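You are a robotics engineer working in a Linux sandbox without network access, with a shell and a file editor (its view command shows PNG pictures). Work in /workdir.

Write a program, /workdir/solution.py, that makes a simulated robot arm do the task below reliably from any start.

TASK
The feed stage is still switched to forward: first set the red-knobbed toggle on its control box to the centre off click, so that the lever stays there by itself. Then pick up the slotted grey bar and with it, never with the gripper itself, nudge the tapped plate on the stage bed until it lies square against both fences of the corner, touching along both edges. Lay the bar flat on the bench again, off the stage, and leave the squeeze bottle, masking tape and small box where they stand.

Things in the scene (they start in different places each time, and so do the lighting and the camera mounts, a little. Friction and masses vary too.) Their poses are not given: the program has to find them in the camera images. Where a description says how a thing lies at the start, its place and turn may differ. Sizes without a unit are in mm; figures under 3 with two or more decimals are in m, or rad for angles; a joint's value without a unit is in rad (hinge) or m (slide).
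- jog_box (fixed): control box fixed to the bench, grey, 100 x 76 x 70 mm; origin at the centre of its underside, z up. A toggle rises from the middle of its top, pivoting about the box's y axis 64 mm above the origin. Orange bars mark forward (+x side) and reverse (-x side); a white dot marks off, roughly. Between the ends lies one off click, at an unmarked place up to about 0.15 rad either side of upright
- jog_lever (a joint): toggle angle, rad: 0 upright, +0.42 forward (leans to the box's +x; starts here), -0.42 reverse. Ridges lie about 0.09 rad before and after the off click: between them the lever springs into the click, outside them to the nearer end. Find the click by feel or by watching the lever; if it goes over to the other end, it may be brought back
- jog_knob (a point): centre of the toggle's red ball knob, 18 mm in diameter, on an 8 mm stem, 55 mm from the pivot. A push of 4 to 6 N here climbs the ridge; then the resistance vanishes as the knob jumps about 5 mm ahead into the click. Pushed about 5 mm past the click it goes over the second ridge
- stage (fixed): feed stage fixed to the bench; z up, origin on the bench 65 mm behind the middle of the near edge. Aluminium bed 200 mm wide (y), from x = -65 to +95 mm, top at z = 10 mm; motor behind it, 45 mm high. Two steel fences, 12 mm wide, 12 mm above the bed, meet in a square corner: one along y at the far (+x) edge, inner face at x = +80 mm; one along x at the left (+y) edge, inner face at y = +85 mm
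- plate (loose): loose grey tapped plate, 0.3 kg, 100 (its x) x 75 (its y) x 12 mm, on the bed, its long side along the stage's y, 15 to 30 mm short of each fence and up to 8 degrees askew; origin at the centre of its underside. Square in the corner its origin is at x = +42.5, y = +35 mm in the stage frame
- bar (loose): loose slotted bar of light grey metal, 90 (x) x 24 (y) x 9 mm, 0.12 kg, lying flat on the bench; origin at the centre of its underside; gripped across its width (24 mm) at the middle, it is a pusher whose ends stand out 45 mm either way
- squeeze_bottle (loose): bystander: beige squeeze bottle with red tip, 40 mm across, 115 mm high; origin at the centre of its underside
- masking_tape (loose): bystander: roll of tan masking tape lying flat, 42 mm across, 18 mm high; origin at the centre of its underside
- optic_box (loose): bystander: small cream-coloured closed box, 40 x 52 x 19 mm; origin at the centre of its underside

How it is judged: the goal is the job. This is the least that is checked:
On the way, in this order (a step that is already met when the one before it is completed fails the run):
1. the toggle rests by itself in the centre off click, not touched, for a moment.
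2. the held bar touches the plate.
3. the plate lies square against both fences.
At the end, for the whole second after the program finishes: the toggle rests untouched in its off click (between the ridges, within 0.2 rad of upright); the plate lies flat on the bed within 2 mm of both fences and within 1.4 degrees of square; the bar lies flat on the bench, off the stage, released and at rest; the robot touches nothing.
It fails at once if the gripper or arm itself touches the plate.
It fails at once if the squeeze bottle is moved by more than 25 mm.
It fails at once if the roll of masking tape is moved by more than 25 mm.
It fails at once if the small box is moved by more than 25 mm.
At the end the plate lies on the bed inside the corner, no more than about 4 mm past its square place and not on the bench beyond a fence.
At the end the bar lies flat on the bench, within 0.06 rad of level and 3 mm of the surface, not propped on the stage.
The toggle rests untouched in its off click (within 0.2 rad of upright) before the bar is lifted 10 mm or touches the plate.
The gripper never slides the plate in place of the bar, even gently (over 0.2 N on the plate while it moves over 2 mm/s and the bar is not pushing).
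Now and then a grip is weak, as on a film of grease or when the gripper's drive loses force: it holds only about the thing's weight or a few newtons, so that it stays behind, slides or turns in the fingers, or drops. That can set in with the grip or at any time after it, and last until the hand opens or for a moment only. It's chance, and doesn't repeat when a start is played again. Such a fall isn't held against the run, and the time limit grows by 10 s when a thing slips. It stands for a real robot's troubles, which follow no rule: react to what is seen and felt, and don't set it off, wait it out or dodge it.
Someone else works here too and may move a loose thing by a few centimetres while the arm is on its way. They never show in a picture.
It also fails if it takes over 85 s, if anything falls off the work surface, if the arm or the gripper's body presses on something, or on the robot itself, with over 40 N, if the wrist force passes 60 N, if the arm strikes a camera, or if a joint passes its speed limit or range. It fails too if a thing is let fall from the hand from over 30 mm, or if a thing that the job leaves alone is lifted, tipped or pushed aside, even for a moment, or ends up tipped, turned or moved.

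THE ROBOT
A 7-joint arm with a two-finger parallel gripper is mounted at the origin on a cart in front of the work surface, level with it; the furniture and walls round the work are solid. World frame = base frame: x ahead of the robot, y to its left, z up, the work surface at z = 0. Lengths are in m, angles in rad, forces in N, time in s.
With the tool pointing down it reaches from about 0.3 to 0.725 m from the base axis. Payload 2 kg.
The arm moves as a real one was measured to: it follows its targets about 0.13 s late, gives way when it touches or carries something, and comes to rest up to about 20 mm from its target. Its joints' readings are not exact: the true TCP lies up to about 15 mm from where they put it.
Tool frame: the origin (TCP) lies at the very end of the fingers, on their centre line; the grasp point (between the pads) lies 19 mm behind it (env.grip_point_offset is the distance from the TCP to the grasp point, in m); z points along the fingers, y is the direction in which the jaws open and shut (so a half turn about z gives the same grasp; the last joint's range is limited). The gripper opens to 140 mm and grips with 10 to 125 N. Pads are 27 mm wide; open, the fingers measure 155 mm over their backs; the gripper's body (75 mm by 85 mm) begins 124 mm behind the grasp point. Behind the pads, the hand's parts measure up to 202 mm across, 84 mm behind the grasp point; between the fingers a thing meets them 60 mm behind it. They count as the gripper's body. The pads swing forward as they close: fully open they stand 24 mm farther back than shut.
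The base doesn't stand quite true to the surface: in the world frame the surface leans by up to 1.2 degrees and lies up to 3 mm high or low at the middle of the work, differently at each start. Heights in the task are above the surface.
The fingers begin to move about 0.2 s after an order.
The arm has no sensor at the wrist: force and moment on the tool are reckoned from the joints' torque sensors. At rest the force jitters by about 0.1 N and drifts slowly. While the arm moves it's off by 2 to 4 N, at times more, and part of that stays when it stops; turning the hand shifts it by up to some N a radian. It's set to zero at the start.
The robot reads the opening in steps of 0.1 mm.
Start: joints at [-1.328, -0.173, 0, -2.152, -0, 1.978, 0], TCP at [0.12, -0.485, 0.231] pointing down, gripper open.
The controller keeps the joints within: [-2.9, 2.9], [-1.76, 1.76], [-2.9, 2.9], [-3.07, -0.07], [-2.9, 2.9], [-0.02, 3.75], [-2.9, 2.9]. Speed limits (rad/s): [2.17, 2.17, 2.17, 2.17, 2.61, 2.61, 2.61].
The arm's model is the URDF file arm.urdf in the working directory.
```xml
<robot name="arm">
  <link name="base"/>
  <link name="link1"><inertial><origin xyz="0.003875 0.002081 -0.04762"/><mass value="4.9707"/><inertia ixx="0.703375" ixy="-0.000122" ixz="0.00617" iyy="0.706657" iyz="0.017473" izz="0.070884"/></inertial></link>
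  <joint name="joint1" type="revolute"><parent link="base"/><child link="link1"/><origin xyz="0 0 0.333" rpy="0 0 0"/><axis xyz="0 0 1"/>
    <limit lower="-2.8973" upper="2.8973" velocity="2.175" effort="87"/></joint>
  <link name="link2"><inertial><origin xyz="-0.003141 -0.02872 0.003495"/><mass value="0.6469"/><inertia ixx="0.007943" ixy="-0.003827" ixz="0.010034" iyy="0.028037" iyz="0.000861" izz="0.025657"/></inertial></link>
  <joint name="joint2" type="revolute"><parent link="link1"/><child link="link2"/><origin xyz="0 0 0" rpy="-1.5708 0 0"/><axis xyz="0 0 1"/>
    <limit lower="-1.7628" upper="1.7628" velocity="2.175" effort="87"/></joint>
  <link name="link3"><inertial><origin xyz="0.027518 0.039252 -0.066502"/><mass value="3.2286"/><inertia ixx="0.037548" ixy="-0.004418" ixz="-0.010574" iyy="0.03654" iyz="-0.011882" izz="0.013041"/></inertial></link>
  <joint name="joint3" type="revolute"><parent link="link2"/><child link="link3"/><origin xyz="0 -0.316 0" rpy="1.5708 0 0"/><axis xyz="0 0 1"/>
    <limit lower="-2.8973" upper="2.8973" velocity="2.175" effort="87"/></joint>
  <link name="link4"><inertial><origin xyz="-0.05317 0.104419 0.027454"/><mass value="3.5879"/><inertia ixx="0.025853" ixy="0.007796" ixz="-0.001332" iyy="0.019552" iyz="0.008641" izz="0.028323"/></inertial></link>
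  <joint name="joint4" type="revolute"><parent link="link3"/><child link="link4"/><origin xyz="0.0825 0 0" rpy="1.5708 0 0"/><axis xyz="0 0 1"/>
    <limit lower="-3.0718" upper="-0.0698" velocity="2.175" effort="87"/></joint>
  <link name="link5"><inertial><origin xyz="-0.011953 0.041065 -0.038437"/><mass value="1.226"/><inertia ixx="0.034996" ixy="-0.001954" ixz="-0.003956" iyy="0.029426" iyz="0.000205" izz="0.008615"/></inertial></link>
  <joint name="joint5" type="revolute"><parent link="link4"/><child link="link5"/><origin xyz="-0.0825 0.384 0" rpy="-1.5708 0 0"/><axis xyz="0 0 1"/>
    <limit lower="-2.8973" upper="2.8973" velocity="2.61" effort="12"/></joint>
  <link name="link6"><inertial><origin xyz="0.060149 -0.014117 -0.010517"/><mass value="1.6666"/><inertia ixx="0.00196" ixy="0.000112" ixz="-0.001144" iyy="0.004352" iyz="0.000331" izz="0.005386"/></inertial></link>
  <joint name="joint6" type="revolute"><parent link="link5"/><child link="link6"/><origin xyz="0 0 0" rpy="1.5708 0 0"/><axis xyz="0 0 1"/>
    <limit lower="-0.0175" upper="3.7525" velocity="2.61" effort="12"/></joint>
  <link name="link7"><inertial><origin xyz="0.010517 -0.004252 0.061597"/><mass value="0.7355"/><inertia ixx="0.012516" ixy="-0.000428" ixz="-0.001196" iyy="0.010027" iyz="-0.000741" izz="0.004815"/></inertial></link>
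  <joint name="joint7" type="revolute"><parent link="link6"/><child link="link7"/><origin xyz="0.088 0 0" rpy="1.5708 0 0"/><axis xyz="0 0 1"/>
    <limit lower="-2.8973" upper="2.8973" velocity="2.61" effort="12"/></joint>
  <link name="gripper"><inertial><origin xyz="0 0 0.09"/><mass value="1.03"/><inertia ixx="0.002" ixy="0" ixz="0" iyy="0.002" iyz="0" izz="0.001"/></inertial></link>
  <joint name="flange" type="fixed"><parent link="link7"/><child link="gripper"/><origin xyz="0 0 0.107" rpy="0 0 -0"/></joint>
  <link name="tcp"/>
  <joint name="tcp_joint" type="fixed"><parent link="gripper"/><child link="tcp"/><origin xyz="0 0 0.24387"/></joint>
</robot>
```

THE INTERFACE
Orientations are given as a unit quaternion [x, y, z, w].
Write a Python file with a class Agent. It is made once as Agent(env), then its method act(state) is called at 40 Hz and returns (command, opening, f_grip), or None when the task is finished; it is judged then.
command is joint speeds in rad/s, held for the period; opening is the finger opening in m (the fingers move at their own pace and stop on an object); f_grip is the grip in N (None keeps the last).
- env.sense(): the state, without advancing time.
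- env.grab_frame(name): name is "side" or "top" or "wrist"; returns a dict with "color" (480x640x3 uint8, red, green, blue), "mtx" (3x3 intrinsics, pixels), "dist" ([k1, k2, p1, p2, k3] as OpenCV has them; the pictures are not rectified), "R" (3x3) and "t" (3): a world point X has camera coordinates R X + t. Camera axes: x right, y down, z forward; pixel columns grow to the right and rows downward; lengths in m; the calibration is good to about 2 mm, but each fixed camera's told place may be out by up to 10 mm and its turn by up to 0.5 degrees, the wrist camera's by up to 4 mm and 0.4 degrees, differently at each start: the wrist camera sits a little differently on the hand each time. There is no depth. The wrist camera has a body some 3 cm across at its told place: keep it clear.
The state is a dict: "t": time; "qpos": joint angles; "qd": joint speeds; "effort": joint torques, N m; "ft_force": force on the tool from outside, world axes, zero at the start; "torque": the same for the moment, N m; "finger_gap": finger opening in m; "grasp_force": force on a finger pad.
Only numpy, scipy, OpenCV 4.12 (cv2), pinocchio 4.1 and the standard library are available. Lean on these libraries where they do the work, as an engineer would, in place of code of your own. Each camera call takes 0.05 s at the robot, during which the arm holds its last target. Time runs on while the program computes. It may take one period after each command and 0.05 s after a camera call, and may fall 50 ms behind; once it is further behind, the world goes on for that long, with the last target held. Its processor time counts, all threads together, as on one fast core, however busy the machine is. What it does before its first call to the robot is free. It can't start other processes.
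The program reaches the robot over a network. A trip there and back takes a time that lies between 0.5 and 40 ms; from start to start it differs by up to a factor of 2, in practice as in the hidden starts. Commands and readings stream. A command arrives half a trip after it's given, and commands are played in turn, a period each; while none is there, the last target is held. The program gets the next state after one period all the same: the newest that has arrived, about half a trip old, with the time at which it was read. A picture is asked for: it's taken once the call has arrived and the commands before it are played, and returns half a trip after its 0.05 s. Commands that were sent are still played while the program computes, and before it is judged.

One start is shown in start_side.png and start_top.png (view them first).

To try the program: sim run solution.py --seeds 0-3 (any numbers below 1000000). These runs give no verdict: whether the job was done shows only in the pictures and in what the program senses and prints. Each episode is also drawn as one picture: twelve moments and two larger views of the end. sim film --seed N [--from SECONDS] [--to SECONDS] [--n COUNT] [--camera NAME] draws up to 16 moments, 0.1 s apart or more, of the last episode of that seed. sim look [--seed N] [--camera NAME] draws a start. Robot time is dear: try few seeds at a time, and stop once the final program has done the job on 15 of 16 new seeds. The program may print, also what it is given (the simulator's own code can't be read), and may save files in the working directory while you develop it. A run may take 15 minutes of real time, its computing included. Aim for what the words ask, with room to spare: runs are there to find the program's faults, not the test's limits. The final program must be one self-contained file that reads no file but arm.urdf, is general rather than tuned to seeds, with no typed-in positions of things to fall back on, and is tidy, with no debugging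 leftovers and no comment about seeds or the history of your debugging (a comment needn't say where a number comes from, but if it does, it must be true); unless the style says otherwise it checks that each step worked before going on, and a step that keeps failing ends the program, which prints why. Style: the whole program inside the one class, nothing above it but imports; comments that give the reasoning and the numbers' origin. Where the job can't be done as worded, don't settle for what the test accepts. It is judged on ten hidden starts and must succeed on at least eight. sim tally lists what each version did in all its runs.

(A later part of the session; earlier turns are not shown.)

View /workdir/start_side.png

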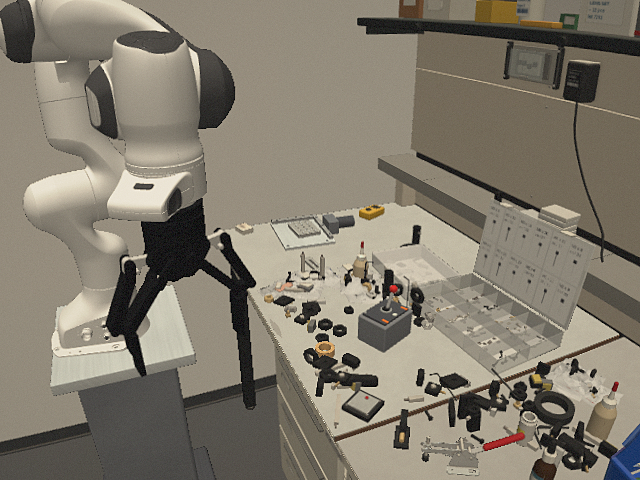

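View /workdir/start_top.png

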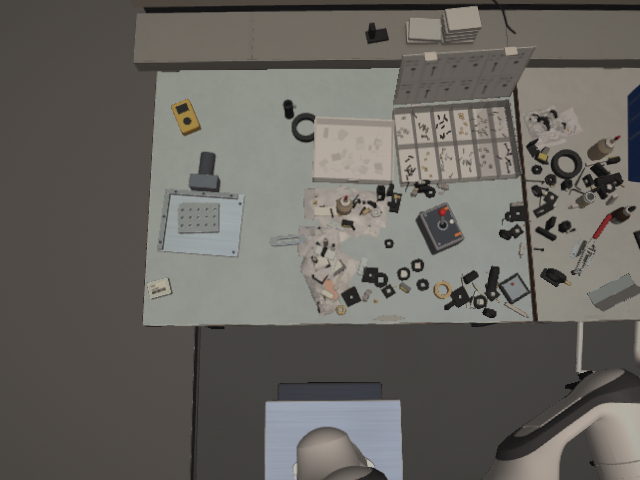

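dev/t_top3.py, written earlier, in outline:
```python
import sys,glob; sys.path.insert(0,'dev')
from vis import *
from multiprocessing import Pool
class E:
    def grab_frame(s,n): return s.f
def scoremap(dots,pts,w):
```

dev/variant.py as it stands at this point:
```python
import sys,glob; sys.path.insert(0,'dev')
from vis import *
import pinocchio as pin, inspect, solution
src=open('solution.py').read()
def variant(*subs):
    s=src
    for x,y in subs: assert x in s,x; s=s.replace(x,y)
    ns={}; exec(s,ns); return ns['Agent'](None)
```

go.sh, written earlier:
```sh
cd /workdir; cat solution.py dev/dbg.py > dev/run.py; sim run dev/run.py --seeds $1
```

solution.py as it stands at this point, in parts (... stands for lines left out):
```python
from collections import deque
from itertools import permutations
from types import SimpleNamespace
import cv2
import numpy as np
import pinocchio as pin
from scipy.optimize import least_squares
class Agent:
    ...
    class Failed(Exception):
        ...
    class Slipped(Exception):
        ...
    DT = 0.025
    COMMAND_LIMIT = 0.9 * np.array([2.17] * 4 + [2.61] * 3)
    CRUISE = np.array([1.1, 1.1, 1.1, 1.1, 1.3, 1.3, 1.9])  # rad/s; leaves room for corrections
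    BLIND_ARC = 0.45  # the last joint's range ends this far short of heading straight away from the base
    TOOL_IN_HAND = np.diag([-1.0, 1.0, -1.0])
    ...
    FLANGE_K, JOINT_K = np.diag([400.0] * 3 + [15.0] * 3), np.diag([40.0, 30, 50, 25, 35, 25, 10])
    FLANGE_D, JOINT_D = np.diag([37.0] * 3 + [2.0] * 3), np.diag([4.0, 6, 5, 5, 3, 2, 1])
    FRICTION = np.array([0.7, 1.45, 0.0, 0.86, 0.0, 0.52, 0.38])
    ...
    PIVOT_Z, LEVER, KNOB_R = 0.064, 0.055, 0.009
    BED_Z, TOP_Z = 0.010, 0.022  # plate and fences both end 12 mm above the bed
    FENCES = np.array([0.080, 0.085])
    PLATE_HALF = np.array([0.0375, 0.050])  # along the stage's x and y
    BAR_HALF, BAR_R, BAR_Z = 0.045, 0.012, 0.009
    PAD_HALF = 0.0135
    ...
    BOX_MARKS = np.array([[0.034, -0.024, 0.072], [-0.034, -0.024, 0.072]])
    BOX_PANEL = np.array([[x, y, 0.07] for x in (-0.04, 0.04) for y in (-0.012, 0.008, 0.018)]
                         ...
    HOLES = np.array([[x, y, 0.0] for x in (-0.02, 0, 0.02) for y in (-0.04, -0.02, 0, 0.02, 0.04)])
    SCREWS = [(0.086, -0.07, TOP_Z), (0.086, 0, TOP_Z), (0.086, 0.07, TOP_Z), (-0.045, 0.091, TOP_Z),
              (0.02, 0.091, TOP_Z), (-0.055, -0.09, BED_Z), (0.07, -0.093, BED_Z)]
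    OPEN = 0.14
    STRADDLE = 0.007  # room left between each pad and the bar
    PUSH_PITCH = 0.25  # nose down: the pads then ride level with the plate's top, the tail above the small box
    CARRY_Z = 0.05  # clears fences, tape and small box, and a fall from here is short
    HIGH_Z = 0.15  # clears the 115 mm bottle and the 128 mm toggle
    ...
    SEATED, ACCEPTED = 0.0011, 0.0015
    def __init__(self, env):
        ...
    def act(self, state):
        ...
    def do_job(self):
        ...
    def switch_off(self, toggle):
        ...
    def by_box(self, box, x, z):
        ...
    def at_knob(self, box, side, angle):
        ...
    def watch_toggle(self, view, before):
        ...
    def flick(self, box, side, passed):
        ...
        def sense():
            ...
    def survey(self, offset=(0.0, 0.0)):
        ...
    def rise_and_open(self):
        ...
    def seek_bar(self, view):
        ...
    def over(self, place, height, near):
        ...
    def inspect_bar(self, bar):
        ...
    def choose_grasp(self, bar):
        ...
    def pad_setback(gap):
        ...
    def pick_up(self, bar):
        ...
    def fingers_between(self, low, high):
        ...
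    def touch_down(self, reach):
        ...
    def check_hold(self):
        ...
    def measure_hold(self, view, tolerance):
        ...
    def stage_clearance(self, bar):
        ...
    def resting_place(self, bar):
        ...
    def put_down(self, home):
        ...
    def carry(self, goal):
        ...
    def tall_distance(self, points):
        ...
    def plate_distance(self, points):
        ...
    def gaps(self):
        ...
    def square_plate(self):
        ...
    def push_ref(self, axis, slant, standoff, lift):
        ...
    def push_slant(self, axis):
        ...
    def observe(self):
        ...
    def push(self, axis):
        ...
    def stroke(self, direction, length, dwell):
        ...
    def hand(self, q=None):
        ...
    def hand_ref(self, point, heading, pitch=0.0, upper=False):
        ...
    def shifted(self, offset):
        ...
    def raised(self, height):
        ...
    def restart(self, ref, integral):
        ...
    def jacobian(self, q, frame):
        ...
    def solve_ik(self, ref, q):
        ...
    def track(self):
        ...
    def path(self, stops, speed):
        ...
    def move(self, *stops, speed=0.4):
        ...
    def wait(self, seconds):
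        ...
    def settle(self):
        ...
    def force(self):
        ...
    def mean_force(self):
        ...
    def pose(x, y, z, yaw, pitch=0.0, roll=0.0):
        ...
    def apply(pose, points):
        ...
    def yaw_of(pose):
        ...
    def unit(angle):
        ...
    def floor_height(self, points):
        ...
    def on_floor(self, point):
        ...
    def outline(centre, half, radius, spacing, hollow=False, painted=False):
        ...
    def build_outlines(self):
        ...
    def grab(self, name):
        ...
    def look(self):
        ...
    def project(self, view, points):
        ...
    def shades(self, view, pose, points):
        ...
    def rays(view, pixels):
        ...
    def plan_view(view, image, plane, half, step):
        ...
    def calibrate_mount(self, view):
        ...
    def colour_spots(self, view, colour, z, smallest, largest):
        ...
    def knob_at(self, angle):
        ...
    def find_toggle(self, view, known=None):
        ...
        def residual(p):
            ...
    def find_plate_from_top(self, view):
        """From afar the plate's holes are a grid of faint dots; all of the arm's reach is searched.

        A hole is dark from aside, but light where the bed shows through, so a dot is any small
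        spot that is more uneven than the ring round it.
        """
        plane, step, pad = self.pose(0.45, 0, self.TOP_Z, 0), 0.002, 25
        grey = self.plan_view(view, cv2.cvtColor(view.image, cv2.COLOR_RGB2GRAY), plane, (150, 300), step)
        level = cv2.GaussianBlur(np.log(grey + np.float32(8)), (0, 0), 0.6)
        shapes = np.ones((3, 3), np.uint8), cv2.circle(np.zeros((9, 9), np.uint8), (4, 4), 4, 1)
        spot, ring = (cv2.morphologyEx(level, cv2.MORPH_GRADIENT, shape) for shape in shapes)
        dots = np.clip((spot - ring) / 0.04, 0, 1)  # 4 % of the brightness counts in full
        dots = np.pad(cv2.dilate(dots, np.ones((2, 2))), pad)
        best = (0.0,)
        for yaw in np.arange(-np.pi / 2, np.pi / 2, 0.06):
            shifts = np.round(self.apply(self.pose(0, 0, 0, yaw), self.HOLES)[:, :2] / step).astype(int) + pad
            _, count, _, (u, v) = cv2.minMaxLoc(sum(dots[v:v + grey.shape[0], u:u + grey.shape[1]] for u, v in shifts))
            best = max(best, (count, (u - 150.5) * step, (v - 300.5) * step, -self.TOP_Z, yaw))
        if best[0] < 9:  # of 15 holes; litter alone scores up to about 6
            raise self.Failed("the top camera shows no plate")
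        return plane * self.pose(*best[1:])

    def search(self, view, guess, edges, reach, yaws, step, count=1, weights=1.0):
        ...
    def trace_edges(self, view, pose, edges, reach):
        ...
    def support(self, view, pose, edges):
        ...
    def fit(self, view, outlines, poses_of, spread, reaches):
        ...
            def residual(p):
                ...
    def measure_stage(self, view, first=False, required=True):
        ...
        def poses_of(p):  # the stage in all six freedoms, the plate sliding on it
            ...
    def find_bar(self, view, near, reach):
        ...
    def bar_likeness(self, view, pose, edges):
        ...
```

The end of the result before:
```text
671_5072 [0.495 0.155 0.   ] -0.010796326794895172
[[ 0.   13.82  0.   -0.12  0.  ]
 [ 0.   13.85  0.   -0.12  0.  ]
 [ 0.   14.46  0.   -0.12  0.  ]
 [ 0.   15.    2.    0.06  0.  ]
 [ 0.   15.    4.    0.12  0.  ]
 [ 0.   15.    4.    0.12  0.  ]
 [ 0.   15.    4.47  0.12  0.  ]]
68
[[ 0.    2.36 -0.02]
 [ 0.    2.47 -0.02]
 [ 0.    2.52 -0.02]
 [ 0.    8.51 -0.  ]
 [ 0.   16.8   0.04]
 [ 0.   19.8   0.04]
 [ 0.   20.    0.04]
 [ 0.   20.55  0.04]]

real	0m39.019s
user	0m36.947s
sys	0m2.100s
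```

```bash
cd /workdir && cat > dev/t_top4.py <<'E'
import sys,glob; sys.path.insert(0,'dev')
from t_top3 import *
from variant import variant
import v3
old=v3.Agent(None)
base=("        if best[0] < 9:","        self.count = best[0]\n        if best[0] < 0:")
D="np.pad(cv2.dilate(dots, np.ones((2, 2))), pad)"
VS=[variant(base,(D,"np.pad(dots, pad)")),variant(base,(D,"np.pad(cv2.GaussianBlur(dots,(0,0),0.8), pad)")),variant(base,(D,"np.pad(cv2.blur(cv2.dilate(dots, np.ones((3, 3))),(3,3)), pad)"))]
def run(k):
    v=V[k]; out=[]
    try: o=old.find_plate_from_top(v)
    except Exception: o=a.pose(.495,.155,0,.05)
    import copy; w=copy.copy(v); w.image=v.image.copy(); u=a.project(v,o.translation).astype(int); w.image[u[1]-30:u[1]+30,u[0]-30:u[0]+30]=128
    for b in VS:
        d=o.inverse()*b.find_plate_from_top(v); c=b.count; b.find_plate_from_top(w); out.append([c,b.count,1e3*np.linalg.norm(d.translation),b.yaw_of(d)])
    return out
R=np.array(Pool(4).map(run,list(V))); np.set_printoptions(precision=2)
for j in range(3): print(np.sort(R[:,j],0)[[0,1,2,85,-3,-2,-1]], R[:,j,3].std())
E
python dev/t_top4.py
```

```text
[[11.4   3.29  0.   -0.06]
 [11.73  3.37  0.   -0.06]
 [12.37  3.39  0.   -0.06]
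 [15.    4.    2.83  0.  ]
 [15.    5.    4.47  0.06]
 [15.    5.08  4.47  0.06]
 [15.    5.09  4.47  0.12]] 0.03345532835488183
[[ 8.2   2.12  0.   -0.06]
 [ 8.41  2.18  0.   -0.06]
 [ 8.45  2.2   0.   -0.06]
 [13.    2.77  2.    0.  ]
 [14.08  3.35  2.83  0.06]
 [14.08  3.35  2.83  0.06]
 [14.11  3.67  4.47  0.06]] 0.02384612535751646
[[13.72  3.9   0.   -0.06]
 [13.81  3.95  0.   -0.06]
 [14.25  3.99  0.   -0.06]
 [15.    4.81  2.83  0.  ]
 [15.    5.9   4.47  0.06]
 [15.    5.96  4.47  0.06]
 [15.    6.07  4.47  0.12]] 0.035048631285363466
```

```bash
cd /workdir && python - <<'E'
s=open('solution.py').read()
def sub(a,b):
    global s
    assert s.count(a)==1,a; s=s.replace(a,b)
sub("np.pad(cv2.dilate(dots, np.ones((2, 2))), pad)","np.pad(cv2.GaussianBlur(dots, (0, 0), 0.8), pad)")
sub("if best[0] < 9:  # of 15 holes; litter alone scores up to about 6","if best[0] < 5.5:  # in trial pictures the 15 holes scored over 8, litter under 4")
open('solution.py','w').write(s)
E
awk 'length>120' solution.py; bash dev/go.sh 1017,1022 2>&1 | grep -v "hold\|stroke"
```

View /workdir/pics/film_62_1023.png

```text
seed 1017: ran (38.5 s, 1.24 s of it while the program computed)
  peaks (forces smoothed over 0.04 s; joint_speed as a share of its limit): {'wrist_N': 12.2, 'joint_speed': 0.78}
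  printed:
    0.0 mount [-2.7  2.   2. ]
    tag 679_181
    2.2 toggle [ 581.3 -251.2    8.6] 0.430
    3.2 toggle [ 581.1 -251.4    8. ] 0.438
    7.1 flick click -0.031 farthest 0.013
    8.3 toggle [ 581.2 -251.2    8.8] -0.042
    8.3 s: lever at rest at -0.04 rad, click felt at -0.03.
    10.5 stage 5 [670.8 184.    2. ] gaps [29.1 28.5 24.4 24. ] q [ 86.6 100. ]
    10.5 bar 5 (array([528.3, 292.3,   2. ]), 1.94) [0.92, 0.66, 0.53]
    12.4 bar 6 (array([528. , 292.4,   2. ]), -1.2) [0.82, 0.6, 0.38]
    13.9 bar 7 (array([526.9, 292. ,   2. ]), 1.95) [0.96, 0.66, 0.44]
    15.3 touch 4.0 expected 2.0
    18.9 stage 9 [670.7 182.7   3.4] gaps [29.8 28.7 24.5 23.6] q [45.9 88.5]
    19.8 stage 10 [670.4 182.5   3.5] gaps [29.8 28.6 24.4 23.5] q [44.3 90.9]
    21.1 stage 11 [670.2 182.5   3. ] gaps [13.5  3.1 29.4 21.6] q [74.7 81.8]
    22.9 stage 12 [670.6 182.7   2.9] gaps [ 0.4  0.1 26.7 26.5] q [81.2 93.2]
    26.5 stage 13 [670.4 183.3   3.9] gaps [ 0.2  0.5 26.6 26.9] q [52.1 78. ]
    28.0 stage 14 [670.2 182.9   3.9] gaps [ 0.2  0.4 26.6 26.8] q [52.6 79.7]
    29.3 stage 15 [670.1 183.    3.7] gaps [0.1 0.3 6.4 6.5] q [56.2 85.5]
    31.3 stage 16 [670.3 183.4   3.2] gaps [0.2 0.5 0.1 0.4] q [55.2 73.6]
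    34.4 touch 6.2 expected 3.2
    36.9 stage 17 [670.6 184.4   1.5] gaps [-0.   0.1  0.3  0.4] q [91.5 94.9]
    36.9 bar 17 (array([530.1, 293.9,   1.5]), 1.95) [0.92, 0.69, 0.52]
    36.9 s: done; widest gap to a fence 0.4 mm, bar 48 mm off the stage.
seed 1022: ran (37.02 s, 1.36 s of it while the program computed)
  peaks (forces smoothed over 0.04 s; joint_speed as a share of its limit): {'wrist_N': 12.35, 'joint_speed': 0.79}; upsets: ['bar was moved 26 mm at 10.5 s']
  printed:
    0.0 mount [-0.8 -3.6  1.4]
    tag 495_155
    2.1 toggle [ 534.8 -169.6    0. ] 0.401
    3.2 toggle [ 534.6 -169.6    1.5] 0.403
    6.6 flick click 0.034 farthest 0.076
    7.7 toggle [ 534.4 -169.6    2.1] 0.035
    7.7 s: lever at rest at 0.04 rad, click felt at 0.03.
    9.4 stage 5 [473.5 145.4   3.7] gaps [23.3 19.9 20.4 17.9] q [87.6 86.8]
    9.4 bar 5 (array([378.7, 323.1,   3.7]), -1.34) [0.79, 0.77, 0.6, 0.52]
    11.2 stage 6 [473.5 145.4   3.7] gaps [23.3 19.9 20.4 17.9] q [4.6 3.4]
    11.2 bar 6 (array([351.3, 322.6,   3.7]), 1.8) [0.61, 0.61, 0.55, 0.45]
    12.8 bar 7 (array([350.4, 321.4,   3.9]), 1.8) [0.87, 0.65, 0.47]
    14.2 touch 5.2 expected 3.7
    17.4 stage 9 [471.6 144.6   4.3] gaps [23.8 20.6 19.9 17.5] q [45.6 92.9]
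    18.2 stage 10 [471.4 144.2   4.5] gaps [23.9 20.7 19.7 17.3] q [43.3 90.9]
    19.6 stage 11 [471.4 144.7   3.8] gaps [ 5.   0.3 22.3 18.7] q [75.3 91.6]
    21.1 stage 12 [471.7 145.    3.7] gaps [ 0.3  0.2 20.8 20.7] q [76.3 91.9]
    25.0 stage 13 [472.2 145.4   4.6] gaps [ 0.2  0.3 21.  21. ] q [42.3 79.1]
    26.4 stage 14 [472.1 145.2   4.6] gaps [ 0.2  0.3 20.9 21. ] q [45.4 83.1]
    27.6 stage 15 [471.9 145.2   4.3] gaps [0.8 0.1 7.4 6.9] q [46.4 82.4]
    29.5 stage 16 [472.  145.5   4.2] gaps [0.4 0.3 0.1 0.1] q [49.7 79.4]
    32.8 touch 8.9 expected 4.2
    35.4 stage 17 [473.3 145.9   4.1] gaps [-0.6 -0.3 -0.1  0.1] q [87.6 79.4]
    35.4 bar 17 (array([355.8, 322.7,   4.3]), 1.8) [0.9, 0.56, 0.43]
    35.4 s: done; widest gap to a fence 0.1 mm, bar 51 mm off the stage.
seed 1017 drawn, picture: /workdir/pics/film_66_1017.png
seed 1022 drawn, picture: /workdir/pics/film_66_1022.png
2 run
```

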